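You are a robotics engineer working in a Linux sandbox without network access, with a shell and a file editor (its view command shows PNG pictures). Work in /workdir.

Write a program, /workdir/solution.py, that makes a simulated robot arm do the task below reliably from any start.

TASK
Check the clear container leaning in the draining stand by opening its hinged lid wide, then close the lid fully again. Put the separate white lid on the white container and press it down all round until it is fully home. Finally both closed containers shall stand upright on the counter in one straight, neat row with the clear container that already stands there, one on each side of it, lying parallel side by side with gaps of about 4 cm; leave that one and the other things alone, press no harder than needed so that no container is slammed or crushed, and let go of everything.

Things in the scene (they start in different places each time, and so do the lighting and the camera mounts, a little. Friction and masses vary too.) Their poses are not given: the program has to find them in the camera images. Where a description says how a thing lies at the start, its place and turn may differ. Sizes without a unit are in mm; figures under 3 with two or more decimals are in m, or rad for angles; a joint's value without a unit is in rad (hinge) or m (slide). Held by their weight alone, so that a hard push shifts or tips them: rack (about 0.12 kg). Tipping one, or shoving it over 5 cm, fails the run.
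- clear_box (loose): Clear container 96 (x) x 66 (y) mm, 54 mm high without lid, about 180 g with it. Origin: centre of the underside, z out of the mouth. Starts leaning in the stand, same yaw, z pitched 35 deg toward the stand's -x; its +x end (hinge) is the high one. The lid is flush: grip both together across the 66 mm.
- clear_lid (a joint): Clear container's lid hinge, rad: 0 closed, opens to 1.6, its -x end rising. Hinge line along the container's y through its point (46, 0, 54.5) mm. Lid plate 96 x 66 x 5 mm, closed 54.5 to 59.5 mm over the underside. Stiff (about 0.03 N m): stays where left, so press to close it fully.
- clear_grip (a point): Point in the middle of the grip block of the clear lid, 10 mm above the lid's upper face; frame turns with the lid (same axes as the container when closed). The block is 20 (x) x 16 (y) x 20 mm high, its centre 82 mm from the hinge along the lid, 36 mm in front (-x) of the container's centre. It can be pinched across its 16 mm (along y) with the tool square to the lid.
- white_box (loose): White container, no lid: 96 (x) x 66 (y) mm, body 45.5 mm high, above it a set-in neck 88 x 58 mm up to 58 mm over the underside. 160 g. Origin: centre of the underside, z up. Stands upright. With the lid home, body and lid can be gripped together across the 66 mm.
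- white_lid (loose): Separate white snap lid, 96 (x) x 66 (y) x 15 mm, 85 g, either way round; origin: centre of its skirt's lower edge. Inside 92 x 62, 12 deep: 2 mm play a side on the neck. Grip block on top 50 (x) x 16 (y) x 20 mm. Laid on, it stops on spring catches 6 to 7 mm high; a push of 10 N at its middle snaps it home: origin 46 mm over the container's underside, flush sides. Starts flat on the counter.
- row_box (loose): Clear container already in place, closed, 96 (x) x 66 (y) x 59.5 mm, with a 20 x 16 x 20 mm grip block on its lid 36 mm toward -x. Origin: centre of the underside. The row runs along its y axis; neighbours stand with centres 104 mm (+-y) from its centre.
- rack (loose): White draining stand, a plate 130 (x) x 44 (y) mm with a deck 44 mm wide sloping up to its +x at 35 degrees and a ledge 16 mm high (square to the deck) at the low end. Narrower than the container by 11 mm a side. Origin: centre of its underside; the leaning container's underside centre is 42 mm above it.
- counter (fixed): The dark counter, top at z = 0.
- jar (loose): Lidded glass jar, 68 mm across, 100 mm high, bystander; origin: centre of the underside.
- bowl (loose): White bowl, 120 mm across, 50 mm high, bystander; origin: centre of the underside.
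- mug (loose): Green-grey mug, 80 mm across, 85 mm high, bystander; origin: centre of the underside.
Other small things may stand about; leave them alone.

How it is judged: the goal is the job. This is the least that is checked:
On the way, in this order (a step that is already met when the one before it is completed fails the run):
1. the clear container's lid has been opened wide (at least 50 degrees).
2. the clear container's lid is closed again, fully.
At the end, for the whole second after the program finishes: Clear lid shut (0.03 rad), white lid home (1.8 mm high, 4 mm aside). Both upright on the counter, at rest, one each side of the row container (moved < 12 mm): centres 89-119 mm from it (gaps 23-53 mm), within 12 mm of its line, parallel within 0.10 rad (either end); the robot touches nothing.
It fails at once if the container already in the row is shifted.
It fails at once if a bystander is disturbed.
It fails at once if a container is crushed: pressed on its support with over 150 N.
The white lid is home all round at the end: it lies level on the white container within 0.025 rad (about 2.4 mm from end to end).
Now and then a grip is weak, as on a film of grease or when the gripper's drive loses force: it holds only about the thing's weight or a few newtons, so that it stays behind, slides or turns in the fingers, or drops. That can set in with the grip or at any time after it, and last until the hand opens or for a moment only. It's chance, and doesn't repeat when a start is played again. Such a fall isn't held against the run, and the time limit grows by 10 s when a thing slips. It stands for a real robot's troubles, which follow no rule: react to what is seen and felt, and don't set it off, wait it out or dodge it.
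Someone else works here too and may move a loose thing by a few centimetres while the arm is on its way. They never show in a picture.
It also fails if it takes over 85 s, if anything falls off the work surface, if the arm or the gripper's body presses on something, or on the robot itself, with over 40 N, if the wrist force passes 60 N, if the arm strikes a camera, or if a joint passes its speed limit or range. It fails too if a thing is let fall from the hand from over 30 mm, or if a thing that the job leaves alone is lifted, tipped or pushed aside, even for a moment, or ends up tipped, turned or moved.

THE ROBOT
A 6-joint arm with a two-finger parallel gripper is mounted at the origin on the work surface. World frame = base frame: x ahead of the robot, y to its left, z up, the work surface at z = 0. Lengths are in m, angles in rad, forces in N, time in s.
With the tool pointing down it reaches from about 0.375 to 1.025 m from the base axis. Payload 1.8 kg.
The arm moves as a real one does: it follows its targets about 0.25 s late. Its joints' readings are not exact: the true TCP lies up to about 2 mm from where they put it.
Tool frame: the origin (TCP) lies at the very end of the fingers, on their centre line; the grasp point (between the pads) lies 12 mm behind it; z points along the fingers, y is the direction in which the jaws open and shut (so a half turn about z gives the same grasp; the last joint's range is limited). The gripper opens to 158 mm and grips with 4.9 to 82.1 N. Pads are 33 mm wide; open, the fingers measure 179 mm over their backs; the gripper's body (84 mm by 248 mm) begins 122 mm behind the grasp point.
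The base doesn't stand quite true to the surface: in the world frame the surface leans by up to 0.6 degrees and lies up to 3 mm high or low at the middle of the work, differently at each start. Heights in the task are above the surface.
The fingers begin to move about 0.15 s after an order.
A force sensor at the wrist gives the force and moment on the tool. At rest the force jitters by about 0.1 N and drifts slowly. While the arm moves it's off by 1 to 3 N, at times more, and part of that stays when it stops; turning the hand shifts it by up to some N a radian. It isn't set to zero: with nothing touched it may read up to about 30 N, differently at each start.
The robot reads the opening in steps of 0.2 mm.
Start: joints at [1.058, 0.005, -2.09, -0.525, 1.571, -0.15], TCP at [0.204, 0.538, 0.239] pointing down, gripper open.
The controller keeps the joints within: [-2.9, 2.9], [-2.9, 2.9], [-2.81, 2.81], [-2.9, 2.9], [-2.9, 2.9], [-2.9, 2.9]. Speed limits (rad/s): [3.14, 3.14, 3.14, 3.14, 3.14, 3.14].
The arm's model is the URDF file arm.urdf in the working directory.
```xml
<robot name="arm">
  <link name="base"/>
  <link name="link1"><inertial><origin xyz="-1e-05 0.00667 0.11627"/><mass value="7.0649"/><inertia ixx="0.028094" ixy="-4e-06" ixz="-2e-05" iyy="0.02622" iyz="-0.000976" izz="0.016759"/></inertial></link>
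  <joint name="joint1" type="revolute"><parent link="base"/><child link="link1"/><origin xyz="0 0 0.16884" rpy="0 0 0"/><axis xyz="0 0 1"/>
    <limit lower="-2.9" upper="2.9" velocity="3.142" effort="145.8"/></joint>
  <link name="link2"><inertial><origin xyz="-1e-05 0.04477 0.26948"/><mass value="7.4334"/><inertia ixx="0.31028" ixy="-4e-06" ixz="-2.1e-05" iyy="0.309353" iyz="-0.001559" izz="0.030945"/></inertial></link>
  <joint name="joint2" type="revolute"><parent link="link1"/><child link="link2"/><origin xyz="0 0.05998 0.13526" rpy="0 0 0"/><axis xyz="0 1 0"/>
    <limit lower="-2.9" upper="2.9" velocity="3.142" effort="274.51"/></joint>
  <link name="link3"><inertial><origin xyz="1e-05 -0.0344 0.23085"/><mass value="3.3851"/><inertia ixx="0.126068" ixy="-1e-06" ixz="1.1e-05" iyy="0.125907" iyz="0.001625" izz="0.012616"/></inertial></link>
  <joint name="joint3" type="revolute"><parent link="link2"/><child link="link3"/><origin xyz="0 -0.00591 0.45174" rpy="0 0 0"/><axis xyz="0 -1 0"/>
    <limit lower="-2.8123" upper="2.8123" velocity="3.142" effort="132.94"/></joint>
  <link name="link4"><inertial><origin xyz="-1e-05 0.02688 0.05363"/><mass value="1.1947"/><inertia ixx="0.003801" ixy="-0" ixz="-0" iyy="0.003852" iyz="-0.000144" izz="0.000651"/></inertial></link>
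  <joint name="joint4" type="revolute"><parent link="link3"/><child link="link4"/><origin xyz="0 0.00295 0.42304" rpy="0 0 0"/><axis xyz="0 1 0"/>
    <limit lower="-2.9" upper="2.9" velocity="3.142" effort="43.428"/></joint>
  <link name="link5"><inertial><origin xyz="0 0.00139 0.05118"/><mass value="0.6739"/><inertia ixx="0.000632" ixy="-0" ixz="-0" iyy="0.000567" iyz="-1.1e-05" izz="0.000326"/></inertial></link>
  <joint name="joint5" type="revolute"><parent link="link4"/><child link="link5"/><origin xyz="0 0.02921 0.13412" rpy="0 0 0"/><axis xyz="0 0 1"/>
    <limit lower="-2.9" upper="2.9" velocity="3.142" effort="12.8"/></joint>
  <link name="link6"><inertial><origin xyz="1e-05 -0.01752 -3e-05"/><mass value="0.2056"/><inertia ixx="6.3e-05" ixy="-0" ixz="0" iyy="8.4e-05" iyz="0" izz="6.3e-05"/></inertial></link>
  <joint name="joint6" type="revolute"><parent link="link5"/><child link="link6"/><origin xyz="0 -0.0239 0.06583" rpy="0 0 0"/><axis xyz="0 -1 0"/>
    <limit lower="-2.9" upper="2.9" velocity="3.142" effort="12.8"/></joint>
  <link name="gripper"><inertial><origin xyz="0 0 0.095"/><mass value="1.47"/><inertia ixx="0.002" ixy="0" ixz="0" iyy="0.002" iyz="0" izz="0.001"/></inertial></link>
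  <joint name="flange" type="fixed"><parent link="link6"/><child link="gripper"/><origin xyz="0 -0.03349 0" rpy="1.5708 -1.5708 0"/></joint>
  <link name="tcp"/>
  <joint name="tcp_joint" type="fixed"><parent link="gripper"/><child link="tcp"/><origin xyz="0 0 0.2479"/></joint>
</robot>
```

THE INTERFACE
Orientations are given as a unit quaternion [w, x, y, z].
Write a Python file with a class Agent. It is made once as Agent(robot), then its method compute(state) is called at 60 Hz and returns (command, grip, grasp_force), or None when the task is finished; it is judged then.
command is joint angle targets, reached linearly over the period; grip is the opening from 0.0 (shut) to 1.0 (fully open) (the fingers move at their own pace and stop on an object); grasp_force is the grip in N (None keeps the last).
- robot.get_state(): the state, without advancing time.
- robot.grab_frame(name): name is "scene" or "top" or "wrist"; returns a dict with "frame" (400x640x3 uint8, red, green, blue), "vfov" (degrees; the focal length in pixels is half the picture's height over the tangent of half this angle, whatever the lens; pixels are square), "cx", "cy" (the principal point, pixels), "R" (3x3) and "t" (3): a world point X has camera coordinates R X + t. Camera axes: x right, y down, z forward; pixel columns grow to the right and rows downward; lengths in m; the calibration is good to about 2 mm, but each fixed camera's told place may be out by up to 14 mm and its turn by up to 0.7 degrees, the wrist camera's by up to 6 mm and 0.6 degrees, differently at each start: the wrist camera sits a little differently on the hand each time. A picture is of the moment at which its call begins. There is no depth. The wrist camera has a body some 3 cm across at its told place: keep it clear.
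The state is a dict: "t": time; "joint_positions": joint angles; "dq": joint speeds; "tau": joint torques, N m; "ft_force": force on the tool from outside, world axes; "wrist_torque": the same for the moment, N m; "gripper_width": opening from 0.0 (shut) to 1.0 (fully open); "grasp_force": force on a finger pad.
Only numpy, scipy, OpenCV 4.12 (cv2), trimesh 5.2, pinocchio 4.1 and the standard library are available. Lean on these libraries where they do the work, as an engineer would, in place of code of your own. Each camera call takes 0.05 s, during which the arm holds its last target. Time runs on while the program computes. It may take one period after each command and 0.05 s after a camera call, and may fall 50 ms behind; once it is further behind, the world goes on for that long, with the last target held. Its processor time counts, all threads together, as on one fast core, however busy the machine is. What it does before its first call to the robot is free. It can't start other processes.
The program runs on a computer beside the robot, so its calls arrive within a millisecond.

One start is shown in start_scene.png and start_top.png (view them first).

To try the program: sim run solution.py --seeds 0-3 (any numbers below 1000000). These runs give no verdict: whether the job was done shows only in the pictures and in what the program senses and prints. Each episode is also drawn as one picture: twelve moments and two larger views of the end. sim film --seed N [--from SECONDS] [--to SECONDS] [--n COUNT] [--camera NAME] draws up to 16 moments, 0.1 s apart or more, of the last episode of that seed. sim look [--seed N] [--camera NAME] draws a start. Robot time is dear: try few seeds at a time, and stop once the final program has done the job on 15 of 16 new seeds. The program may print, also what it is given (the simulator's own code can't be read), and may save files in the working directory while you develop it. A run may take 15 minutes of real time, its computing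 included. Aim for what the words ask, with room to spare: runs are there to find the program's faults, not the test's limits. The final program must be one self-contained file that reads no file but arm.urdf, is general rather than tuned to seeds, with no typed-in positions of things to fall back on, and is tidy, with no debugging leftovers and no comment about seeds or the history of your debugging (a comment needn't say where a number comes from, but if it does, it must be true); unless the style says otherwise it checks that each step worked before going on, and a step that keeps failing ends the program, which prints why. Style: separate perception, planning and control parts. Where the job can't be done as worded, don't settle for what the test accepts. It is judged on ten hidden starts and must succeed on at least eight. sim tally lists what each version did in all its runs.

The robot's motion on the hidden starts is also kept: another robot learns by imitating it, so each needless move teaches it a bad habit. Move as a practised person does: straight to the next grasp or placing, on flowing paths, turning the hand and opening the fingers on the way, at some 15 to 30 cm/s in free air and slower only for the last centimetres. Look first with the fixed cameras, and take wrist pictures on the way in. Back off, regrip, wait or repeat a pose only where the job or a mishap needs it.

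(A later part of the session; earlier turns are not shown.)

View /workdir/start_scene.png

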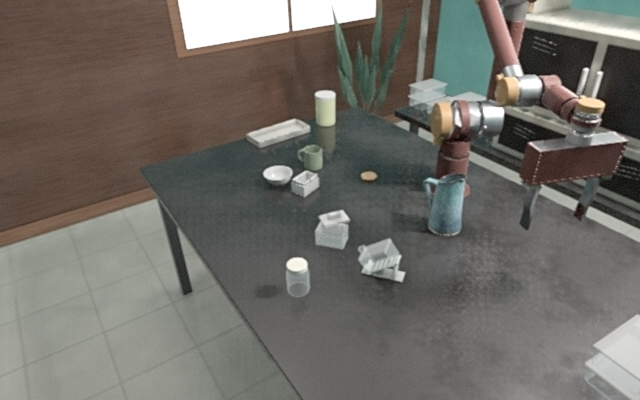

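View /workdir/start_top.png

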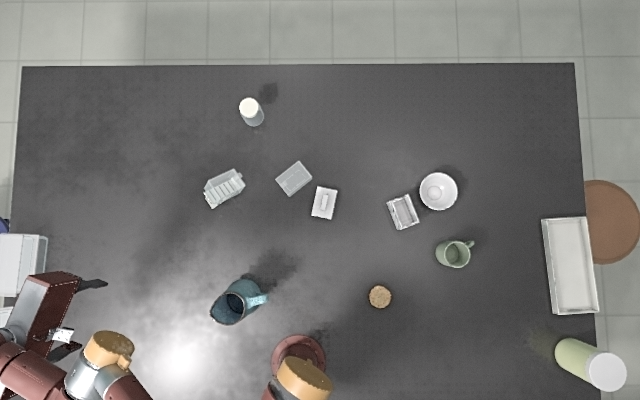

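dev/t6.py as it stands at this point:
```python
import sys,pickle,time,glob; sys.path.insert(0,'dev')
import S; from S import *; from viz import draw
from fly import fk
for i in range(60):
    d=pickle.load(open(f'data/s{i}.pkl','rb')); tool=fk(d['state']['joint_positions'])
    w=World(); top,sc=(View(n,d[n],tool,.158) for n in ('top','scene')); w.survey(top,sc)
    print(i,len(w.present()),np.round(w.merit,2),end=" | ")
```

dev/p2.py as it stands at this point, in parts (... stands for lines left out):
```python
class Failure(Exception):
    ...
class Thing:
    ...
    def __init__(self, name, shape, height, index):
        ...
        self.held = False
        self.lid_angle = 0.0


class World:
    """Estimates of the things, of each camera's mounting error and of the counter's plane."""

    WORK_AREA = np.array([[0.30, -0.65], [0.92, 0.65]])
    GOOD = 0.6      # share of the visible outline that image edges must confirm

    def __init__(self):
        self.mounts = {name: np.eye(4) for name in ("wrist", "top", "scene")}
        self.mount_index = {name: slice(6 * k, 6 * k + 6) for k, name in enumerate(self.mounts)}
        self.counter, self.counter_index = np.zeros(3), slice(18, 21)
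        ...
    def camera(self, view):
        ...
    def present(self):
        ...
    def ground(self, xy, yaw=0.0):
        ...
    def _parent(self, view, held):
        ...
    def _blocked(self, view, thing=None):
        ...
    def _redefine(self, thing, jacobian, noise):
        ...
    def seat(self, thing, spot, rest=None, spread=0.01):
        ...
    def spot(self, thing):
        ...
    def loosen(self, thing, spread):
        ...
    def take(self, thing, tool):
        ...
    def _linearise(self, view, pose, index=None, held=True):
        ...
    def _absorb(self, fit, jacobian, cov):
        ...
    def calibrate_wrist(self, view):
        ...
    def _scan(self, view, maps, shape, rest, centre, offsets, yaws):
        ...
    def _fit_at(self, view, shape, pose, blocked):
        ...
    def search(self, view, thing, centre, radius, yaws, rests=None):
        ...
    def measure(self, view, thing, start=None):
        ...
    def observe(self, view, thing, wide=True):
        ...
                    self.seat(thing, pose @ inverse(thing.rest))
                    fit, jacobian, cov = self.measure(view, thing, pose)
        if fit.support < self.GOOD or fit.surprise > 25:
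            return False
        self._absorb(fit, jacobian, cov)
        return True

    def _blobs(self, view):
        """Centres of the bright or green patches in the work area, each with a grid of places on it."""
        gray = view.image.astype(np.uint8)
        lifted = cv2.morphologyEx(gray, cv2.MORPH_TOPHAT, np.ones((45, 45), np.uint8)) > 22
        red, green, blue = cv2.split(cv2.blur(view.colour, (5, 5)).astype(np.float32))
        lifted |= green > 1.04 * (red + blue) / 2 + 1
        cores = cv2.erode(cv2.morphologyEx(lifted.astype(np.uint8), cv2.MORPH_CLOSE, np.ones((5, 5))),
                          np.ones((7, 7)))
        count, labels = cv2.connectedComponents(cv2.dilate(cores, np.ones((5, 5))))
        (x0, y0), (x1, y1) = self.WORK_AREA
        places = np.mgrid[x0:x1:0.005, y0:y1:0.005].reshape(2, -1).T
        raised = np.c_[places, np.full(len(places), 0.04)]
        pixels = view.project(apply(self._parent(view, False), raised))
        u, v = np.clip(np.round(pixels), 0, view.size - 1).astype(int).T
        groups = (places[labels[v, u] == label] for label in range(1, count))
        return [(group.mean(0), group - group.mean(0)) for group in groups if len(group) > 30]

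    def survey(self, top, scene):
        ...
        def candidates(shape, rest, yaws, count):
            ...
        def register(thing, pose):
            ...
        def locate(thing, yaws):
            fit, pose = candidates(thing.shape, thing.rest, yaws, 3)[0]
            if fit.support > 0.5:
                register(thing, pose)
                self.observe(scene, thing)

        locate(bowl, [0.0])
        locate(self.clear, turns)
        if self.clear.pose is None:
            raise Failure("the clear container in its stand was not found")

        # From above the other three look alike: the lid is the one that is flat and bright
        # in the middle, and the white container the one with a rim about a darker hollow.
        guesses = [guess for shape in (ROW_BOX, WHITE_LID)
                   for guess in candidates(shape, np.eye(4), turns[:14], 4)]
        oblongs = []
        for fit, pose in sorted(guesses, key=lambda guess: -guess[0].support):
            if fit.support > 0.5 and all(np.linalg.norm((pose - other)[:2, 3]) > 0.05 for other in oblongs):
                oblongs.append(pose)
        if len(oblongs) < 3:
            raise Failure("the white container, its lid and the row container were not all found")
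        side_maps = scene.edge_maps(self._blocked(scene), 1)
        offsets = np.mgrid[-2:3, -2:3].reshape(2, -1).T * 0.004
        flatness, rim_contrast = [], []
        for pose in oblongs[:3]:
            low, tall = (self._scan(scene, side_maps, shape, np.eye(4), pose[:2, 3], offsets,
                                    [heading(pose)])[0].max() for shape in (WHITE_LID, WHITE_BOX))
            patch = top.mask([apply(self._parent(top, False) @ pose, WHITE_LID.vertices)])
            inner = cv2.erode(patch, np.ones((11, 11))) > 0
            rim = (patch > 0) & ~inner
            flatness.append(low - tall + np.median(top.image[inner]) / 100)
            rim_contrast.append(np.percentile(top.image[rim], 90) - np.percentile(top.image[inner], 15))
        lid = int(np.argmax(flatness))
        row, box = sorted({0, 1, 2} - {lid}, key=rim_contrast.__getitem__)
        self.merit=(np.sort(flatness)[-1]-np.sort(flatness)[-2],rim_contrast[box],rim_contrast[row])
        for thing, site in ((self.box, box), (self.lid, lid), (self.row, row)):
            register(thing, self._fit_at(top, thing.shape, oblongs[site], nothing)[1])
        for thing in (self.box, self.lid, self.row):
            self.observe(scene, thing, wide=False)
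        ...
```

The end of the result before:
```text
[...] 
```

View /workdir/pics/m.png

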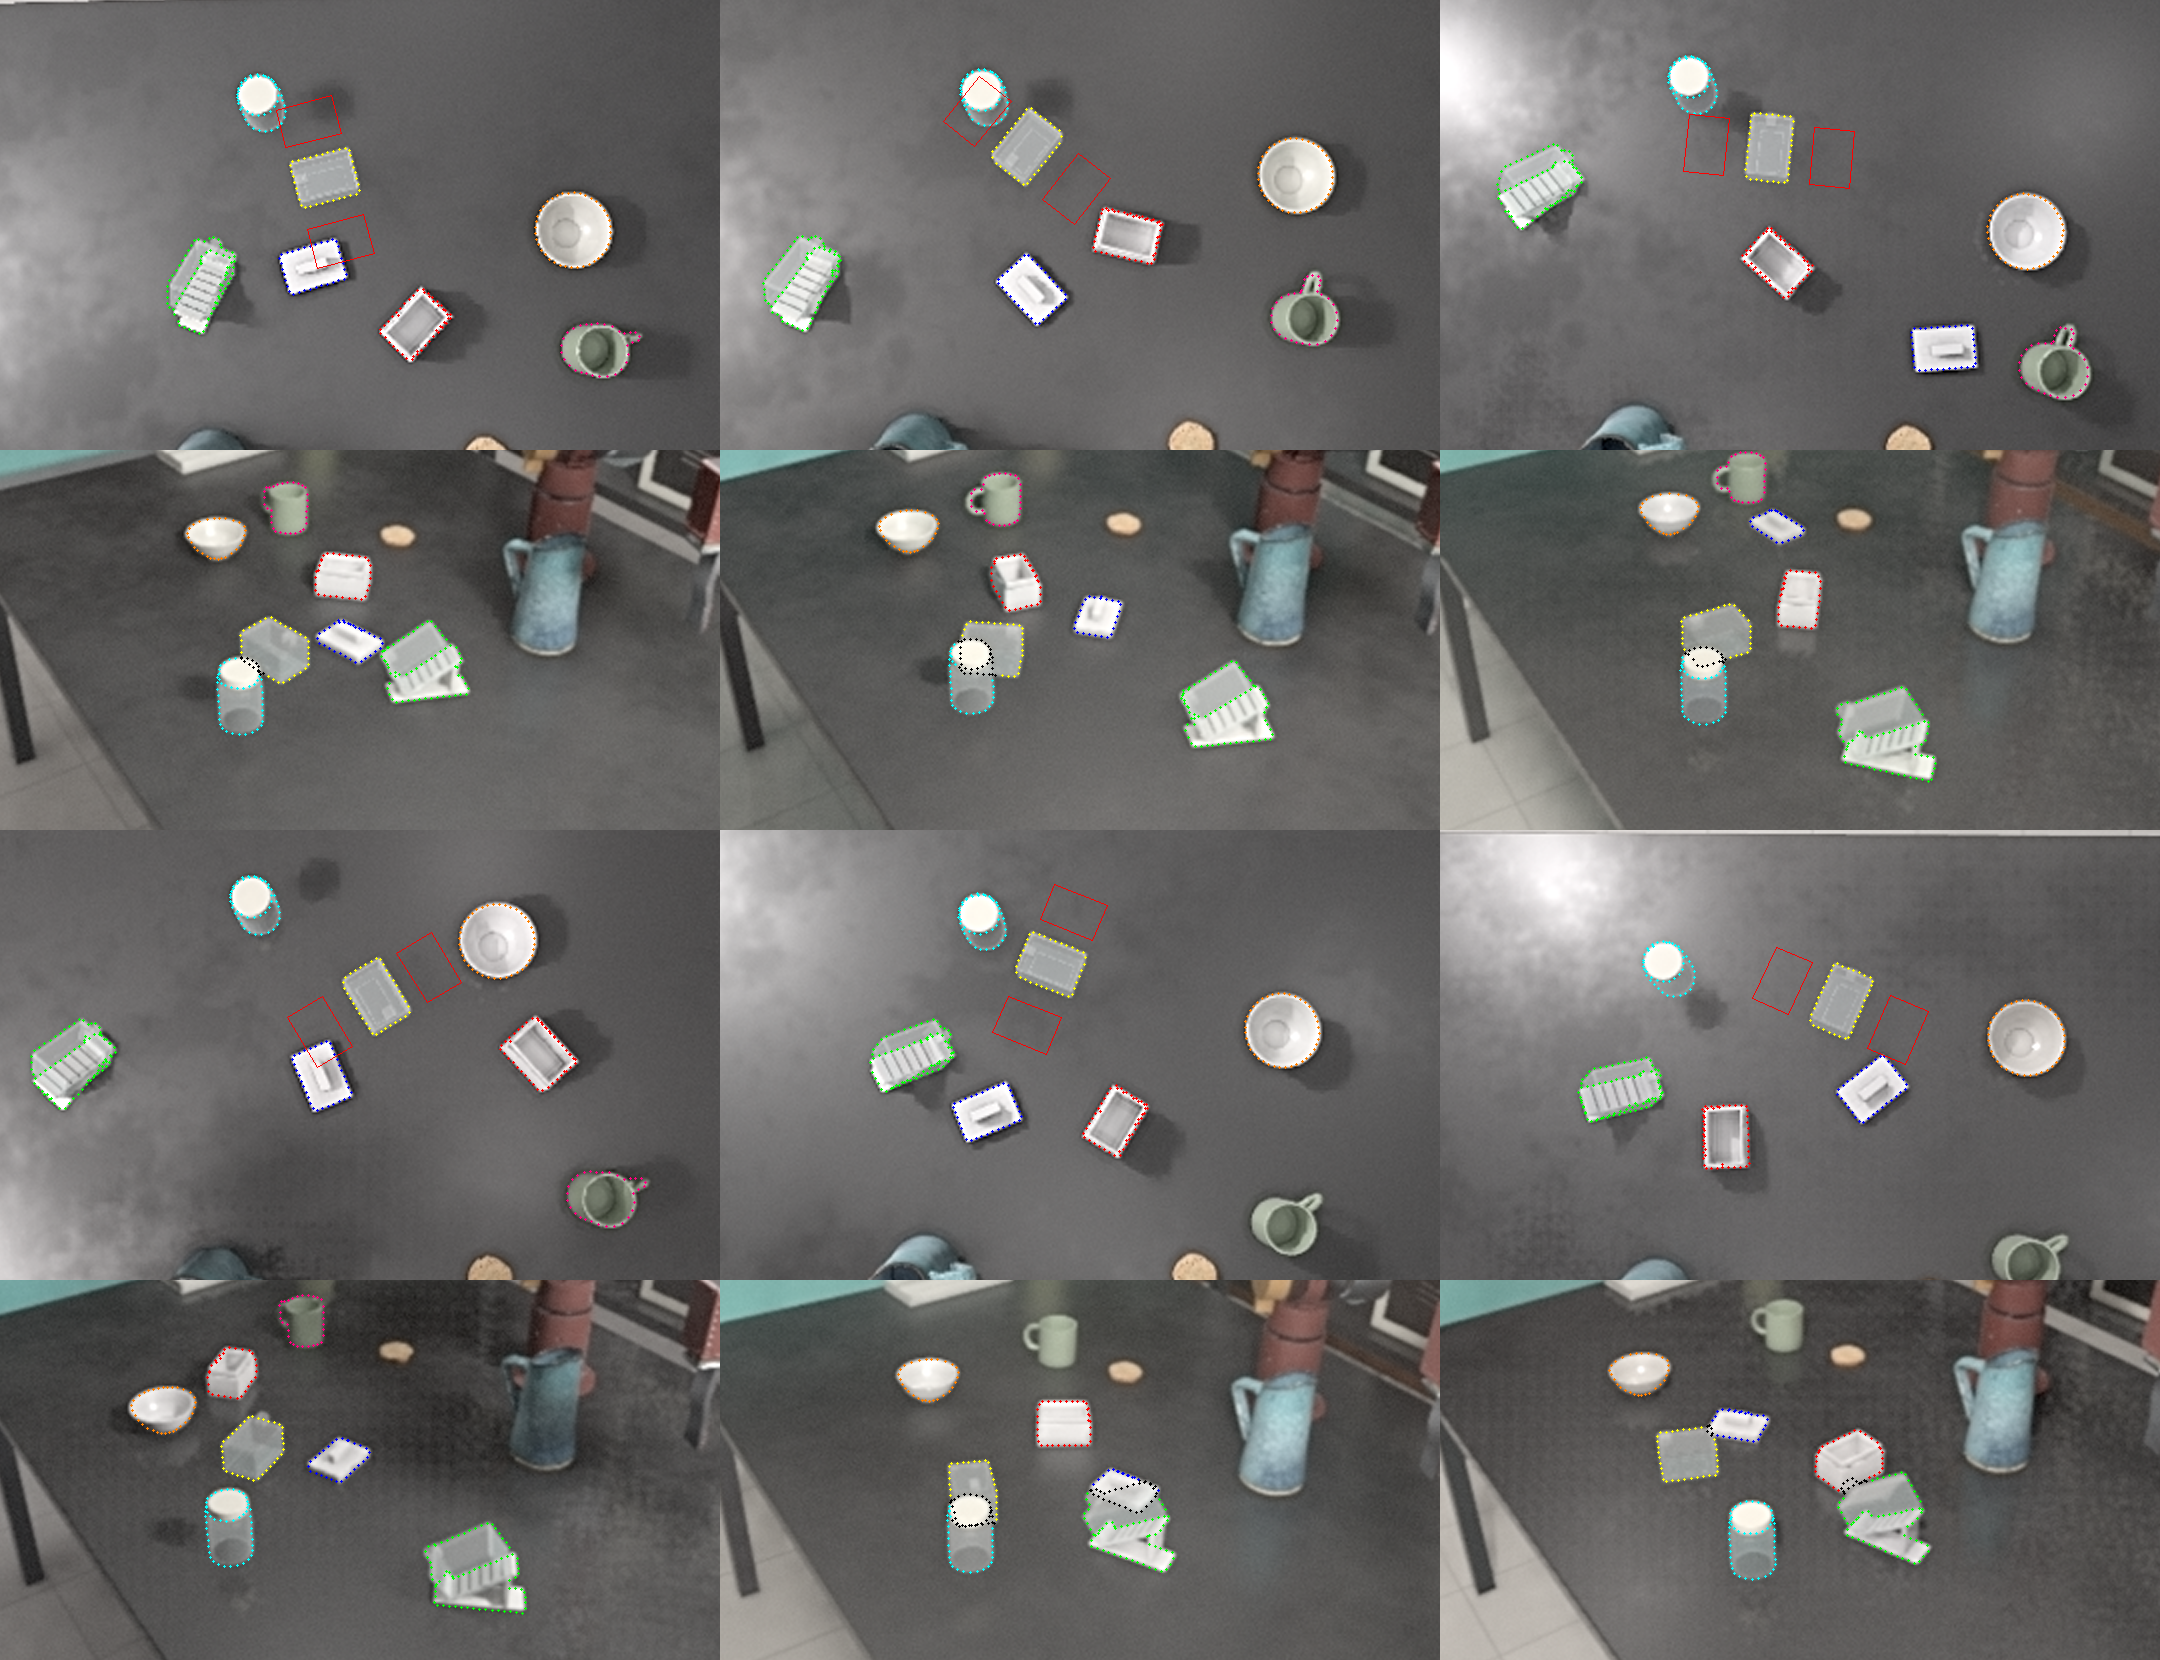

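```bash
cd /workdir; python3 - <<'E'
s=open('dev/p2.py').read()
s=s.replace("[[0.30, -0.65]","[[0.22, -0.65]")
a=s.index("            patch = top.mask([apply(self._parent(top, False) @ pose, WHITE_LID"); b=s.index("        lid = int(")
s=s[:a]+'''            patch = top.mask([apply(self._fit_at(top, WHITE_BOX, pose, nothing)[0].pose, WHITE_BOX.vertices)])
            inner = cv2.erode(patch, np.ones((11, 11))) > 0
            rim = (cv2.erode(patch, np.ones((3, 3))) > 0) & ~inner
            tint = top.colour[inner].mean(0)
            flatness.append(low - tall + np.median(top.image[inner]) / 100)
            whiteness.append(np.percentile(top.image[rim], 85) - np.percentile(top.image[inner], 15)
                             + 5 * (tint[0] - tint[1:].mean()))
'''+s[b:]
s=s.replace("rim_contrast","whiteness").replace("with a rim about a darker hollow.","with a bright rim and no blue-green tint.")
s=s.replace('''    def _blobs(self''','''    def observe_held(self, view, thing):
        """Follow a thing that may slide or turn between the pads. False if it is not there."""
        fit, jacobian, cov = self.measure(view, thing)
        if fit.count == 0:
            return True
        if fit.support < 0.7 or fit.surprise > 20:
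            tool, blocked = self._parent(view, True), self._blocked(view, thing)
            maps = view.edge_maps(blocked, 3)
            slides = np.array(list(product(np.arange(-6, 7), [0], np.arange(-2, 9)))) * 0.004
            guesses = []
            for pitch in np.linspace(-0.9, 0.9, 19):
                swung = frame(pitch=pitch) @ thing.pose
                scores = view.score_shifts(maps, thing.shape, tool @ swung, slides @ tool[:3, :3].T, 6)
                guesses.append((scores.max(), frame(slides[scores.argmax()]) @ swung))
            kept = thing.pose, self.cov.copy()
            self.loosen(thing, [0.006, 0, 0.006, 0, 0.1, 0])
            trials = []
            for _, thing.pose in sorted(guesses, key=lambda guess: -guess[0])[:4]:
                trials.append((*self.measure(view, thing), thing.pose))
            best = max(trials, key=lambda trial: trial[0].support * (trial[0].share_seen > 0.3))
            if best[0].support > max(self.GOOD, fit.support + 0.1 * (fit.surprise <= 20) - 0.02):
                fit, jacobian, cov, thing.pose = best
            else:
                thing.pose, self.cov = kept
                return fit.support > 0.4
        self._absorb(fit, jacobian, cov)
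        return True

    def hinge_angle(self, view, angles):
        """Which of some angles of the clear lid the picture supports best, and how well."""
        thing, blocked = self.clear, self._blocked(view, self.clear)
        seen, _, cov = self._linearise(view, thing.pose, thing.index, False)
        fits = [Fit(view, clear_shape(angle), seen, cov, blocked) for angle in angles]
        k = np.argmax([fit.support - 0.003 * fit.surprise for fit in fits])
        self.dbg = [(a, round(f.support, 2), round(f.surprise, 1)) for a, f in zip(angles, fits)]
        return angles[k], fits[k].support

    def set_hinge(self, angle):
        self.clear.lid_angle = angle
        self.clear.shape = clear_shape(angle, self.stand.pose is None)

    def leave_stand(self):
        """From now on the stand is a thing of its own."""
        self.seat(self.stand, self.spot(self.clear), spread=0.003)
        self.clear.height = self.row.height
        self.set_hinge(0.0)

    def join_white(self):
        """From now on the white container and its lid are one thing."""
        self.box.shape, self.box.height, self.lid.pose = WHITE_SHUT, 0.081, None

    def _blobs(self''')
open('dev/p2.py','w').write(s)
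E
cat > dev/p3.py <<'E'


# ======================================================================================
# Control
# ======================================================================================

DOWN = frame(roll=np.pi)


def tool_pose(coords):
    """Tool pose from hand coordinates: x, y, z, yaw, pitch, roll (all angles zero: pointing down)."""
    return frame(coords[:3], *coords[3:]) @ DOWN


def hand_coords(pose, near_yaw=None):
    """Inverse of tool_pose. By default the yaw is the one in the middle of the wrist's range."""
    roll, pitch, yaw = pin.rpy.matrixToRpy(pose[:3, :3] @ DOWN[:3, :3])
    if near_yaw is None:
        near_yaw = np.arctan2(pose[1, 3], pose[0, 3]) - 0.15
    return np.r_[pose[:3, 3], near_yaw + wrap(yaw - near_yaw), pitch, roll]


def ease(u):
    u = np.clip(u, 0.0, 1.0)
    return u * u * (3 - 2 * u)


def unease(s):
    return 0.5 - np.sin(np.arcsin(1 - 2 * np.clip(s, 0.0, 1.0)) / 3)


class Arm:
    """Turns overlapping strokes of the hand into joint targets, and holds the latest readings."""

    LEAD = 0.11         # s of velocity added to the target against the drives' lag
    MAX_SPEED = 2.6     # rad/s
    LIMITS = np.array([2.9, 2.9, 2.81, 2.9, 2.9, 2.9]) - 0.03

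    def __init__(self):
        self.model = pin.buildModelFromUrdf("arm.urdf")
        self.data, self.tcp = self.model.createData(), self.model.getFrameId("tcp")
        self.strokes, self.drift = [], np.zeros(6)
        self.jaw_target, self.jaw_force = JAW_RANGE, 20.0
        self.state, self.clock, self.commanded_at = None, 0.0, 0.0

    def sense(self, state):
        if self.state is None:
            self.joints = np.array(state["joint_positions"])
            self.base = hand_coords(self.forward(self.joints))
            self.force = np.array(state["ft_force"])
        else:
            step = min(state["t"] - self.state["t"], 0.07)
            self.clock += step
            self.base = self.base + self.drift * step
            self.force = (self.force + state["ft_force"]) / 2
        self.state = state
        self.tool = self.forward(np.array(state["joint_positions"]))
        self.opening = state["gripper_width"] * JAW_RANGE

    def forward(self, joints):
        pin.framesForwardKinematics(self.model, self.data, joints)
        return self.data.oMf[self.tcp].homogeneous

    def solve(self, pose, joints, iterations=6):
        """Joint angles near the given ones for a tool pose, and the error that remains."""
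        for _ in range(iterations):
            now = self.forward(joints)
            error = np.r_[(pose - now)[:3, 3], pin.log3(pose[:3, :3] @ now[:3, :3].T)]
            if np.abs(error).max() < 1e-5:
                break
            jacobian = pin.computeFrameJacobian(self.model, self.data, joints, self.tcp,
                                                pin.LOCAL_WORLD_ALIGNED)
            joints = joints + jacobian.T @ np.linalg.solve(jacobian @ jacobian.T + 1e-5 * np.eye(6), error)
        return joints, np.abs(error).max()

    def can_follow(self, *waypoints):
        """Whether the joints stay well within range on the way through some hand coordinates."""
        joints, start = self.joints, self.goal
        for end in waypoints:
            for coords in np.linspace(start, end, 7)[1:]:
                joints, error = self.solve(tool_pose(coords), joints)
                if error > 1e-3 or (np.abs(joints) > self.LIMITS - 0.06).any() or joints[4] < 0.4:
                    return False
            start = end
        return True

    # ---- strokes ----------------------------------------------------------------------

    def follow(self, path, duration, delay=0.0):
        """Add a stroke: path(u) is its displacement at the share u of its duration."""
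        self.strokes.append((self.clock + delay, duration, path))

    def shift(self, change, duration, delay=0.0):
        change = np.array(change, float)
        self.follow(lambda u: ease(u) * change, duration, delay)

    def planned(self, time):
        return self.base + sum(path(np.clip((time - start) / duration, 0.0, 1.0))
                               for start, duration, path in self.strokes)

    def velocity(self):
        return self.drift + (self.planned(self.clock + 0.01) - self.planned(self.clock - 0.01)) / 0.02

    @property
    def goal(self):
        return self.planned(np.inf)

    @property
    def time_left(self):
        return max([start + duration - self.clock for start, duration, _ in self.strokes] + [0.0])

    def brake(self, duration=0.25):
        """Drop all strokes and come smoothly to rest."""
        velocity, self.base = self.velocity(), self.planned(self.clock)
        self.strokes, self.drift = [], np.zeros(6)
        self.follow(lambda u: velocity * duration * (u - u * u / 2), duration)

    def command(self, ahead=0.0):
        if self.strokes and self.time_left == 0:
            self.base, self.strokes = self.goal, []
        coords = self.planned(self.clock + ahead) + self.LEAD * self.velocity()
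        change = self.solve(tool_pose(coords), self.joints)[0] - self.joints
        allowed = self.MAX_SPEED * max(self.clock + ahead - self.commanded_at, 1 / 60)
        change *= min(1.0, allowed / max(np.abs(change).max(), 1e-9))
        self.joints = np.clip(self.joints + change, -self.LIMITS, self.LIMITS)
        self.commanded_at = self.clock + ahead
        return self.joints, self.jaw_target / JAW_RANGE, self.jaw_force

    # ---- waiting and feeling (generators: one yield is one control period) ------------

    def wait(self, seconds):
        end = self.clock + seconds
        while self.clock < end:
            yield

    def finish(self, early=0.0):
        while self.time_left > early:
            yield

    def settle(self, tolerance, timeout=0.5):
        yield from self.finish()
        end = self.clock + timeout
        while np.linalg.norm(self.tool[:3, 3] - self.goal[:3]) > tolerance and self.clock < end:
            yield

    def grip(self, force):
        """Close the jaws until they stop."""
        self.jaw_target, self.jaw_force = 0.0, force
        yield from self.wait(0.2)
        widths = []
        while len(widths) < 70 and (len(widths) < 5 or np.ptp(widths[-5:]) > 0.0003
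                                    or self.state["grasp_force"] < 2 and len(widths) < 30):
            widths.append(self.opening)
            yield

    def open(self, opening):
        self.jaw_target = opening
        end = self.clock + 1.0
        while self.opening < opening - 0.003 and self.clock < end:
            yield

    def press(self, direction, force, travel, speed, bias=None):
        """Advance ever slower as the resistance nears a force. True once that force holds."""
        bias = self.force.copy() if bias is None else bias
        origin, held, end = self.goal[:3], 0, self.clock + 1.5 + travel / speed
        try:
            while held < 3 and (self.goal[:3] - origin) @ direction < travel and self.clock < end:
                felt = (bias - self.force) @ direction
                self.drift[:3] = direction * speed * np.clip(1.15 - felt / force, -1.0, 1.0)
                held = held + 1 if felt > force else 0
                yield
        finally:
            self.drift = np.zeros(6)
        return held >= 3


# ======================================================================================
# Planning: geometry
# ======================================================================================

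UP = np.array([0.0, 0.0, 1.0])
HALF_TURN = frame(yaw=np.pi)
CLEARANCE = 0.014


def lattice(corners, step):
    """Points all over the bounding box of some corners, at most a step apart in x and y."""
    low, high = corners.min(0), corners.max(0)
    axes = [np.linspace(a, b, int((b - a) / step) + 2) for a, b in zip(low[:2], high[:2])]
    return np.array(list(product(*axes, (low[2], high[2]))))


def finger_points(opening, step=0.015):
    return lattice(cuboid(33, opening / MM + 21, (-30, 0)), step)


def distance_to(thing, points):
    """Lower bound of the level distance from points to a thing, negative above it."""
    hull = cv2.convexHull(apply(thing.pose, thing.shape.vertices)[:, :2].astype(np.float32))[:, 0]
    sides = np.roll(hull, -1, 0) - hull
    normals = sides[:, ::-1] * [1, -1] / (np.linalg.norm(sides, axis=1, keepdims=True) + 1e-9)
    return (points[..., :2] @ normals.T - (hull * normals).sum(1)).max(-1)


class Route:
    """Up, across and straight down, overlapping as much as the things on the way allow."""

    BODY = lattice(cuboid(84, 248, (-135, -134)), 0.045)

    def __init__(self, world, start, goal, opening):
        points = [finger_points(opening), self.BODY]
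        points += [apply(t.pose, lattice(t.shape.vertices, 0.02)) for t in world.present() if t.held]
        self.across = (goal - start) * [1, 1, 0, 1, 1, 1]
        distance, turn = np.linalg.norm(self.across[:2]), np.linalg.norm(self.across[3:])
        self.across_time = max(0.35 + distance / 0.26, 0.3 + turn / 1.3)

        shares = np.linspace(0, 1, 31)
        points = np.vstack(points)
        swept = np.array([apply(tool_pose(start + s * self.across), points) for s in ease(shares)])
        tops = np.full(swept.shape[:2], world.ground(goal)[2, 3])
        for thing in world.present():
            if not thing.held:
                near = distance_to(thing, swept) < CLEARANCE
                tops[near] = np.maximum(tops[near], world.spot(thing)[2, 3] + thing.height)
        needed = start[2] + (tops + CLEARANCE - swept[..., 2]).max(1)
        if distance < 0.003 and turn < 0.03:
            needed = np.minimum(needed, start[2] - 0.012)
        peak = max(start[2], goal[2], needed.max() + 0.012)

        self.up, self.down = peak - start[2], peak - goal[2]
        self.up_time = 0.25 + self.up / 0.2 if self.up > 0 else 0.01
        self.down_time = 0.35 + self.down / 0.14
        passed = shares * self.across_time
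        reached = self.up_time * unease((needed - start[2]) / max(self.up, 1e-6))
        self.across_at = max(0.0, (reached - passed).max())
        sunk = self.down_time * unease((peak - needed) / max(self.down, 1e-6))
        self.down_at = max(self.up_time, self.across_at + (passed - sunk).max())
        self.low_at = self.down_at + sunk[-1]

    def start(self, arm):
        arm.shift([0, 0, self.up, 0, 0, 0], self.up_time)
        arm.shift(self.across, self.across_time, self.across_at)
        arm.shift([0, 0, -self.down, 0, 0, 0], self.down_time, self.down_at)


def row_place(world, side, ignore):
    """The place beside the row container, shifted a little if something is close, and its room."""
    offsets = np.mgrid[-8:9:2, -10:11:2].reshape(2, -1).T * MM
    centre = world.row.pose @ frame((0, side * ROW_PITCH, 0))
    outline = np.vstack([lattice(cuboid(96, 66, 0), 0.008), finger_points(0.076, 0.008)])
    points = apply(centre, outline[::2])[:, :2] + (offsets @ centre[:2, :2].T)[:, None]
    room = np.full(len(offsets), 0.1)
    for thing in world.present():
        if not thing.held and thing not in ignore and np.linalg.norm((thing.pose - centre)[:2, 3]) < 0.2:
            room = np.minimum(room, distance_to(thing, points).min(1))
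    k = np.argmin(np.linalg.norm(offsets, axis=1) + 3 * np.maximum(0.007 - room, 0))
    return world.ground(apply(centre, np.r_[offsets[k], 0]), heading(centre)), room[k]


def in_row(world, thing, side):
    """Whether a container stands upright and square at its place on one side of the row."""
    seen = inverse(world.row.pose) @ thing.pose
    return (abs(seen[0, 3]) < 0.0105 and abs(side * seen[1, 3] - ROW_PITCH) < 0.013
            and abs(wrap(heading(seen), np.pi)) < 0.06 and seen[2, 2] > 0.995)


def container_grasp(pose):
    """Tool pose in a container's frame and the width it grips, however the container lies."""
    up = pose[2, :3]
    turn, width = (0.0, 0.066) if abs(up[1]) < 0.7 else (np.pi / 2, 0.096)
    lean = np.arctan2(up @ frame(yaw=turn)[:3, 0], up[2])
    share = 0.0 if abs(lean) < LEAN + 0.15 else 0.5
    return frame((0, 0, 0.036), turn, share * lean) @ frame((0, 0, -0.004)) @ DOWN, width


def resting_poses():
    """A container on either long side or on either end."""
    middle = frame((0, 0, -0.03))
    return [frame((0, 0, height), **{axis: sign * np.pi / 2}) @ middle
            for axis, height in (("roll", 0.033), ("pitch", 0.048)) for sign in (1, -1)]


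# ======================================================================================
# Planning: the steps
# ======================================================================================

class Mishap(Exception):
    """A step went wrong in a way that another try may mend."""

    def __init__(self, thing, what):
        super().__init__(f"the {thing.name} {what}")
        self.thing = thing


class Job:
    """The task as generators; every yield is one control period."""

    TRIES = 4
    OPEN_ANGLE = 1.2
    CLEAR_BLOCK = frame((-0.036, 0, 0.062)) @ DOWN      # tool poses in the lids' frames
    WHITE_BLOCK = frame((0, 0, 0.0175)) @ DOWN

    def __init__(self, robot, arm):
        self.robot, self.arm, self.world = robot, arm, World()
        self.width = None       # jaw opening to expect while something is gripped
        self.opened = False
        self.ahead = 0.0

    def run(self):
        world = self.world
        top, scene = self.picture("top"), self.picture("scene")
        world.calibrate_wrist(self.picture("wrist"))
        world.survey(top, scene)
        yield
        yield from self.attempt(self.check_clear_lid)

        side, clear_first = self.choose_sides()
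        sides = {world.clear: side, world.box: -side}
        if clear_first:
            yield from self.attempt(self.put_in_row, world.clear, side)
        yield from self.attempt(self.close_white)
        for _ in range(self.TRIES):
            for thing in (world.box, world.clear):
                if not in_row(world, thing, sides[thing]):
                    yield from self.attempt(self.put_in_row, thing, sides[thing])
            yield from self.withdraw_and_look(*sides)
            if all(in_row(world, *item) for item in sides.items()):
                return
        raise Failure("the containers do not stay in the row")

    def attempt(self, step, *arguments):
        for tries_left in reversed(range(self.TRIES)):
            try:
                return (yield from step(*arguments))
            except Mishap as mishap:
                print(f"{self.arm.state['t']:.1f} s: {mishap}")
                if not tries_left:
                    self.arm.brake()
                    yield from self.arm.finish()
                    raise Failure(f"{mishap}, {self.TRIES} tries failed") from None
                yield from self.recover(mishap.thing)

    # ---- looking ----------------------------------------------------------------------

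    def picture(self, name="wrist"):
        self.arm.sense(self.robot.get_state())
        view = View(name, self.robot.grab_frame(name), self.arm.tool, self.arm.opening)
        return view

    def look(self, target=None):
        """Update all that the wrist camera sees. Returns what World.observe says of the target."""
        self.ahead = 0.025      # centres the target that is held during the picture
        yield
        self.ahead = 0.0
        view, world, seen = self.picture(), self.world, None
        for thing in sorted(world.present(), key=lambda thing: not thing.held):
            if thing.held:
                if not world.observe_held(view, thing):
                    self.unseen(thing)
            elif thing is target:
                seen = world.observe(view, thing)
            else:
                world.observe(view, thing, wide=False)
        return seen

    def unseen(self, thing):
        print('held unseen', thing.name)

    def find(self, thing, centre):
        """Search about a place for a thing that was moved or has fallen."""
        world = self.world
        turns = np.arange(0, 2 * np.pi, np.pi / 20)
        if thing is world.clear and world.stand.pose is None:
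            choices = [[IN_STAND]]
        elif thing is world.lid:
            choices = [[np.eye(4), frame((0, 0, 0.055))]]
        else:
            choices = [[np.eye(4)], resting_poses()]
        results = []
        for name in ("wrist", "scene", "top"):
            view = self.picture(name)
            for rests in choices:
                results.append((*world.search(view, thing, centre, 0.12, turns, rests), view))
                fit, pose, rest, view = max(results, key=lambda r: r[0].support * (r[0].share_seen > 0.45))
                if fit.support > 0.8 and fit.share_seen > 0.45:
                    break
            if fit.support > 0.65 and fit.share_seen > 0.45:
                world.seat(thing, pose @ inverse(rest), rest)
                world.observe(view, thing, wide=False)
                return
        raise Failure(f"the {thing.name} is lost, or lies so that it cannot be picked up")

    # ---- moving -----------------------------------------------------------------------

    def check_grip(self, thing):
        if abs(self.arm.opening - self.width) > 0.004:
            raise Mishap(thing, "slipped out of the fingers")

    def holding(self, thing, motion):
        """Run a motion while watching that the thing stays between the fingers."""
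        try:
            while True:
                next(motion)
                self.check_grip(thing)
                yield
        except StopIteration as end:
            return end.value
        finally:
            motion.close()

    def either_way(self, pose, in_hand=np.eye(4)):
        """No turn or a half turn about a pose's z: the one the hand reaches with less turning."""
        options = [(hand_coords(pose @ turn @ inverse(in_hand)), turn) for turn in (np.eye(4), HALF_TURN)]
        for coords, turn in sorted(options, key=lambda option: abs(option[0][3] - self.arm.goal[3])):
            if self.arm.can_follow(coords):
                return turn
        raise Failure("a place is out of the arm's reach")

    def travel(self, aim, target, opening=None):
        """Go to the tool pose aim(), which is updated from pictures of the target on the way."""
        arm = self.arm
        route, misses, looked = None, 0, arm.clock
        while route is None or arm.time_left > 0.12:
            if route is None:
                began = arm.clock
                route = Route(self.world, arm.goal, hand_coords(aim()), opening or arm.opening)
                route.start(arm)
            if opening and arm.clock - began >= route.across_at:
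                arm.jaw_target = opening
            until_low = began + route.low_at - arm.clock
            if arm.clock - looked < (0.3 if until_low < 0.7 else 0.55) or arm.time_left < 0.25:
                yield
                continue
            seen = yield from self.look(target)
            looked, misses = arm.clock, 0 if seen else misses + (seen is False)
            if misses and (misses > 1 or until_low < 0.3) and until_low < 0.7:
                raise Mishap(target, "is not where it was")
            change = hand_coords(aim(), arm.goal[3]) - arm.goal
            size = np.linalg.norm(change * [1, 1, 1, 0.05, 0.05, 0.05])
            if size > 0.025 or (size > 0.007 and until_low < 0.35):
                arm.brake()
                route = None
            else:
                arm.shift(change, np.clip(until_low, 0.25, 0.8))

    def take(self, thing, width, force):
        """Close the jaws and check the width they stop at."""
        yield from self.arm.grip(force)
        self.width = width
        if abs(self.arm.opening - width) > 0.004:
            raise Mishap(thing, "was not gripped")

    def let_go(self, thing, opening, rest=np.eye(4)):
        pose = self.arm.tool @ thing.pose
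        self.world.seat(thing, pose @ inverse(rest), rest, spread=0.002)
        yield from self.arm.open(opening)
        self.width = None

    def rise(self, height):
        lift = height + self.world.ground(self.arm.goal)[2, 3] - self.arm.goal[2]
        if lift > 0:
            self.arm.shift([0, 0, lift, 0, 0, 0], 0.3 + lift / 0.2)

    def recover(self, thing):
        """Free the hand, rise for a view and find the thing again."""
        arm, world = self.arm, self.world
        arm.brake()
        for other in world.present():
            if other.held and abs(arm.opening - self.width) > 0.004:
                world.seat(other, arm.tool @ other.pose, np.eye(4), spread=0.05)
        carrying = any(other.held for other in world.present())
        if not carrying and self.width is not None:
            yield from arm.open(self.width + 0.016)
            self.width = None
        self.rise(0.15)
        yield from arm.finish()
        self.find(thing, thing.pose[:2, 3])

    def withdraw_and_look(self, *things):
        self.rise(0.13)
        yield from self.arm.finish(early=0.1)
        view = self.picture()
        self.world.observe(view, self.world.row)
        for thing in things:
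            if self.world.observe(view, thing) is False:
                self.find(thing, thing.pose[:2, 3])
        yield from self.arm.settle(0.002)

    # ---- the clear container's lid ----------------------------------------------------

    def swing(self, start, end):
        """Carry the clear lid about its hinge from one angle to another."""
        arm, box = self.arm, self.world.clear.pose
        origin = arm.goal
        grasp = inverse(box @ hinge_turn(start)) @ tool_pose(origin)
        arm.follow(lambda u: hand_coords(box @ hinge_turn(start + ease(u) * (end - start)) @ grasp,
                                         origin[3]) - origin, 0.4 + 0.9 * abs(end - start))
        yield from self.holding(self.world.clear, arm.finish())

    def check_clear_lid(self):
        arm, world, clear = self.arm, self.world, self.world.clear
        for turn in (np.eye(4), HALF_TURN):
            grasp = self.CLEAR_BLOCK @ turn
            if arm.can_follow(*(hand_coords(clear.pose @ hinge_turn(a) @ grasp) for a in (0, self.OPEN_ANGLE))):
                break
        else:
            raise Failure("the clear lid is out of the arm's reach")
        yield from self.travel(lambda: clear.pose @ hinge_turn(clear.lid_angle) @ grasp, clear, 0.042)
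        yield from self.take(clear, 0.016, 10)

        if not self.opened:
            yield from self.swing(clear.lid_angle, self.OPEN_ANGLE)
            yield from arm.wait(0.1)
            angle, support = world.hinge_angle(self.picture(), [0.0, 0.3, 0.6, 0.8, 1.0, 1.1, 1.2, 1.3])
            print('hinge', angle, world.dbg)
            world.set_hinge(self.OPEN_ANGLE)
            self.opened = True
        yield from self.swing(clear.lid_angle, 0.03)
        world.set_hinge(0.0)
        shut = yield from arm.press(-clear.pose[:3, 2], 3.0, 0.008, 0.01)
        print('shut', shut, (inverse(clear.pose) @ arm.tool)[:3, 3])
        self.width = None
        arm.jaw_target = 0.088
        arm.shift(np.r_[0.003 * clear.pose[:3, 2], 0, 0, 0], 0.3, 0.1)
        yield from arm.open(0.088)
        angle, support = world.hinge_angle(self.picture(), [0.0, 0.03, 0.06, 0.1, 0.15])
        print('hinge', angle, world.dbg)

    # ---- the white lid ----------------------------------------------------------------

    def close_white(self):
        arm, world, lid, box = self.arm, self.world, self.world.lid, self.world.box
        if not lid.held:
            grasp = self.either_way(lid.pose, inverse(self.WHITE_BLOCK)) @ self.WHITE_BLOCK
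            yield from self.travel(lambda: lid.pose @ grasp, lid, 0.042)
            yield from self.take(lid, 0.016, 40)
            world.take(lid, arm.tool)

        above = frame((0, 0, 0.063)) @ self.either_way(box.pose, lid.pose)

        def aim():
            return box.pose @ above @ inverse(lid.pose)

        def offset():
            return (inverse(box.pose) @ arm.tool @ lid.pose)[:3, 3]

        yield from self.holding(lid, self.travel(aim, box))
        yield from self.holding(lid, arm.finish())
        seen = yield from self.look(box)
        change = hand_coords(aim(), arm.goal[3]) - arm.goal
        print('final', seen, change * 1e3)
        arm.shift(change, 0.25)
        down, bias = -box.pose[:3, 2], arm.force.copy()
        yield from self.holding(lid, arm.press(down, 4.0, 0.022, 0.015, bias))
        print('touch', offset() * 1e3)
        yield from self.holding(lid, arm.press(down, 16.0, 0.016, 0.012, bias))
        print('home', offset() * 1e3)
        world.join_white()
        lid.held, self.width = False, None
        arm.shift(np.r_[-0.003 * down, 0, 0, 0], 0.3, 0.1)
        yield from arm.open(0.088)

    # ---- the row ----------------------------------------------------------------------

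    def choose_sides(self):
        """The side for the clear container, and whether it can go there before the white one moves."""
        world, options = self.world, []
        for side in (1, -1):
            (own, _), (other, _) = (row_place(world, s, [world.row, world.clear, world.box, world.lid])
                                    for s in (side, -side))
            points = apply(own, lattice(cuboid(96, 66, 0), 0.01))
            free = min(distance_to(thing, points).min() for thing in (world.box, world.lid)) > 0.035
            way = (np.linalg.norm((own - world.clear.pose)[:2, 3])
                   + np.linalg.norm((other - world.box.pose)[:2, 3]))
            options.append((not free, way, side))
        blocked, _, side = min(options)
        return side, not blocked

    def put_in_row(self, thing, side):
        arm, world = self.arm, self.world

        def place():
            pose, room = row_place(world, side, [world.row, thing])
            if room < 0.002:
                raise Failure(f"there is no room for the {thing.name} beside the row container")
            return pose

        if not thing.held:
            place()
            grasp, width = container_grasp(thing.pose)
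            grasp = grasp @ self.either_way(thing.pose @ grasp)
            yield from self.approach(thing, grasp, width + 0.022)
            yield from self.take(thing, width, 30)
            if thing is world.clear and world.stand.pose is None:
                world.leave_stand()
            world.take(thing, arm.tool)

        above = frame((0, 0, 0.003)) @ self.either_way(place(), thing.pose)
        yield from self.holding(thing, self.travel(lambda: place() @ above @ inverse(thing.pose), world.row))
        yield from self.holding(thing, arm.finish())
        down = yield from self.holding(thing, arm.press(-UP, 3.0, 0.012, 0.012))
        print('down', down, (inverse(world.row.pose) @ arm.tool @ thing.pose)[:3, 3] * 1e3)
        yield from self.let_go(thing, self.width + 0.012)

    def approach(self, thing, grasp, opening):
        """Bring the open fingers to a grasp, directly if they already stand either side of it."""
        arm = self.arm
        goal = thing.pose @ grasp
        step = inverse(goal) @ tool_pose(arm.goal)
        if abs(step[1, 3]) < 0.004 and np.linalg.norm(step[:3, 3]) < 0.06 and np.trace(step) > 3.99 \
                and arm.opening > opening - 0.005:
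            arm.shift(hand_coords(goal, arm.goal[3]) - arm.goal, 0.55)
            yield from arm.finish(early=0.12)
        else:
            yield from self.travel(lambda: thing.pose @ grasp, thing, opening)


class Agent:
    def __init__(self, robot):
        self.robot, self.arm = robot, Arm()
        self.job = Job(robot, self.arm)
        self.steps = self.job.run()

    def compute(self, state):
        self.arm.sense(state)
        try:
            next(self.steps)
        except StopIteration:
            return None
        except Failure as failure:
            print(f"Stopped: {failure}.")
            return None
        self.arm.sense(self.robot.get_state())
        return self.arm.command(self.job.ahead)
E
cat > dev/logwrap.py <<'E'

# ---- dev logging ----
import pickle as _pk, time as _tm, os as _os
_Agent=Agent; _L=dict(ticks=[],pics=[],obs=[])
_obs=World.observe; _obh=World.observe_held
def _snapshot(w,view):
    return dict(mounts={k:v.copy() for k,v in w.mounts.items()},counter=w.counter.copy(),things=[(None if t.pose is None else t.pose.copy(),t.held,t.shape.solid,t.shape.clear) for t in w.things])
def _wrapobs(f):
    def g(w,view,thing,*a,**k):
        before=thing.pose.copy(); w._last=None; r=f(w,view,thing,*a,**k)
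        ft=w._last
        if r is not None: _L['obs'].append((len(_L['pics'])-1,thing.name,thing.held,r,ft.support,ft.share_seen,ft.surprise,(thing.pose-before)[:3,3]*1e3,pin.log3(thing.pose[:3,:3]@before[:3,:3].T)*1e3))
        _L['pics'][-1]['world']=_snapshot(w,view)
        return r
    return g
World.observe=_wrapobs(_obs); World.observe_held=_wrapobs(_obh)
_meas=World.measure
def _m(w,*a,**k):
    r=_meas(w,*a,**k); w._last=r[0]; return r
World.measure=_m
class _R:
    def __init__(s,r): s.r=r
    def get_state(s): s.st=s.r.get_state(); return s.st
    def grab_frame(s,n):
        f=s.r.grab_frame(n); _L['pics'].append(dict(name=n,shot=f,st=s.st,tool=s.ag.arm.tool.copy(),world=_snapshot(s.ag.job.world,None))); return f
class Agent(_Agent):
    def __init__(s,robot):
        r=_R(robot); r.ag=s; super().__init__(r); s.tag=str(_tm.time_ns())[-9:]; s.n=0
    def dump(s):
        _pk.dump(_L,open(f'data/log_{s.tag}.pkl','wb'))
    def compute(s,st):
        if s.n==0: print('LOG',s.tag)
        s.n+=1
        try: r=super().compute(st)
        except BaseException:
            s.dump(); raise
        g=s.steps; names=[]
        while g is not None and g.gi_frame is not None:
            names.append(g.gi_code.co_name); g=g.gi_yieldfrom if g.gi_code.co_name!='holding' else g.gi_frame.f_locals.get('motion')
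        _L['ticks'].append((st,s.arm.planned(s.arm.clock),s.arm.forward(np.array(st['joint_positions'])),s.arm.jaw_target,'/'.join(n for n in names[2:] if n!='holding')))
        if r is None or st['t']>80: s.dump(); return None
        return r
E
cat > dev/go.sh <<'E'
#!/bin/bash
cd /workdir; cat dev/p1.py dev/p2.py dev/p3.py > dev/S.py; cat dev/S.py dev/logwrap.py $2 > dev/run.py
[ -n "$1" ] && sim run dev/run.py --seeds $1 | tee dev/last.txt && python3 - <<'P'
import re,os
t=open('dev/last.txt').read()
for seed,tag in re.findall(r'seed (\d+): .*?LOG (\d+)',t,re.S):
    if os.path.exists(f'data/log_{tag}.pkl'): os.replace(f'data/log_{tag}.pkl',f'data/run{seed}.pkl')
P
E
chmod +x dev/go.sh; dev/go.sh; python3 dev/t6.py; dev/go.sh 0
```

```text
0 7 [ 1.33 64.72 -4.96] | 1 7 [ 1.35 85.06  4.69] | 2 7 [  1.41  65.26 -13.32] | 3 7 [ 1.28 58.81 -4.28] | 4 7 [ 1.36 85.21 -6.38] | 5 7 [ 1.14 61.48  3.03] | 6 7 [ 1.11 49.58  6.01] | 7 7 [ 1.22 65.69 -3.26] | 8 7 [ 1.14 61.75 -1.84] | 9 7 [ 1.33 74.19  8.62] | 10 7 [ 1.39 71.38  6.87] | 11 7 [ 1.33 75.74 -1.94] | 12 7 [ 1.27 68.61 -4.35] | 13 7 [  1.39  71.29 -12.39] | 14 7 [ 1.34 78.44 -3.85] | 15 7 [ 1.33 89.56 -5.9 ] | 16 7 [ 1.35 68.11 -6.81] | 17 7 [ 0.99 81.56 -0.55] | 18 7 [  1.16  57.44 -10.9 ] | 19 7 [ 1.18 73.12 -3.25] | 20 7 [ 1.41 54.73  2.23] | 21 7 [ 1.35 72.93 -0.15] | 22 7 [ 1.09 63.82 -2.12] | 23 7 [ 1.22 70.99 -6.28] | 24 7 [ 1.41 81.56  3.64] | 25 7 [ 1.21 68.32 -6.04] | 26 7 [  1.03  67.89 -11.13] | 27 7 [ 1.37 76.21 -1.2 ] | 28 7 [ 1.11 68.82 -2.24] | 29 7 [ 1.15 69.55  0.5 ] | 30 7 [ 1.09 61.62  2.11] | 31 7 [ 1.24 70.84 -1.45] | 32 7 [ 1.09 65.48 -2.61] | 33 7 [ 1.2  90.24  1.63] | 34 7 [ 0.96 52.47  8.1 ] | 35 7 [ 1.26 60.73 -8.29] | 36 7 [ 1.31 66.58 -3.1 ] | 37 7 [ 0.92 51.54  3.36] | 38 7 [ 1.   79.07  5.92] | 39 7 [ 1.41 64.37 -7.26] | 40 7 [ 1.03 54.1  10.4 ] | 41 7 [ 1.07 77.52 11.63] | 42 7 [ 1.35 64.78 -2.81] | 43 7 [ 1.31 66.4  -3.47] | 44 7 [ 1.22 62.78 -8.86] | 45 7 [ 1.34 58.78 12.76] | 46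 7 [ 1.32 73.28 10.59] | 47 7 [ 1.28 66.95 -5.63] | 48 7 [ 1.34 72.3   0.98] | 49 7 [ 1.09 44.84 -0.86] | 50 7 [ 1.2  63.4   1.47] | 51 7 [ 1.2  69.04 -3.07] | 52 7 [ 1.1  61.24  1.48] | 53 7 [ 1.26 78.38  1.46] | 54 7 [ 1.2  71.93  4.16] | 55 7 [ 1.11 58.99 -5.79] | 56 7 [ 1.21 67.5   6.53] | 57 7 [ 1.15 83.87 -0.22] | 58 7 [ 1.33 78.09 -2.67] | 59 7 [ 1.45 65.24  5.57] | seed 0: ran (24.77 s, 0.53 s of it while the program computed)
  peaks (forces smoothed over 0.04 s; joint_speed as a share of its limit): {'wrist_N': 16.57, 'joint_speed': 0.57}
  printed:
    LOG 923101320
    hinge 1.1 [(0.0, 0.57, 14.0), (0.3, 0.45, 13.6), (0.6, 0.53, 14.2), (0.8, 0.62, 17.6), (1.0, 0.73, 16.4), (1.1, 0.84, 15.5), (1.2, 0.81, 13.7), (1.3, 0.63, 13.0)]
    shut True [-0.03467186 -0.00058605  0.06150396]
    hinge 0.03 [(0.0, 0.56, 9.2), (0.03, 0.57, 13.4), (0.06, 0.52, 10.7), (0.1, 0.44, 9.6), (0.15, 0.34, 6.6)]
    down True [  -0.72376631 -105.51813468    1.79436942]
    final None [-0.03038897 -0.02699929 -0.00614486  0.10609336  0.08600404  0.06765619]
    touch [ 1.24359187 -1.21683283 52.00968627]
    home [ 2.42528228 -2.94979682 46.45635439]
    down True [ -1.93451612 103.26850074   0.54812694]
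seed 0 drawn, picture: /workdir/pics/film_62_0.png
1 run
```

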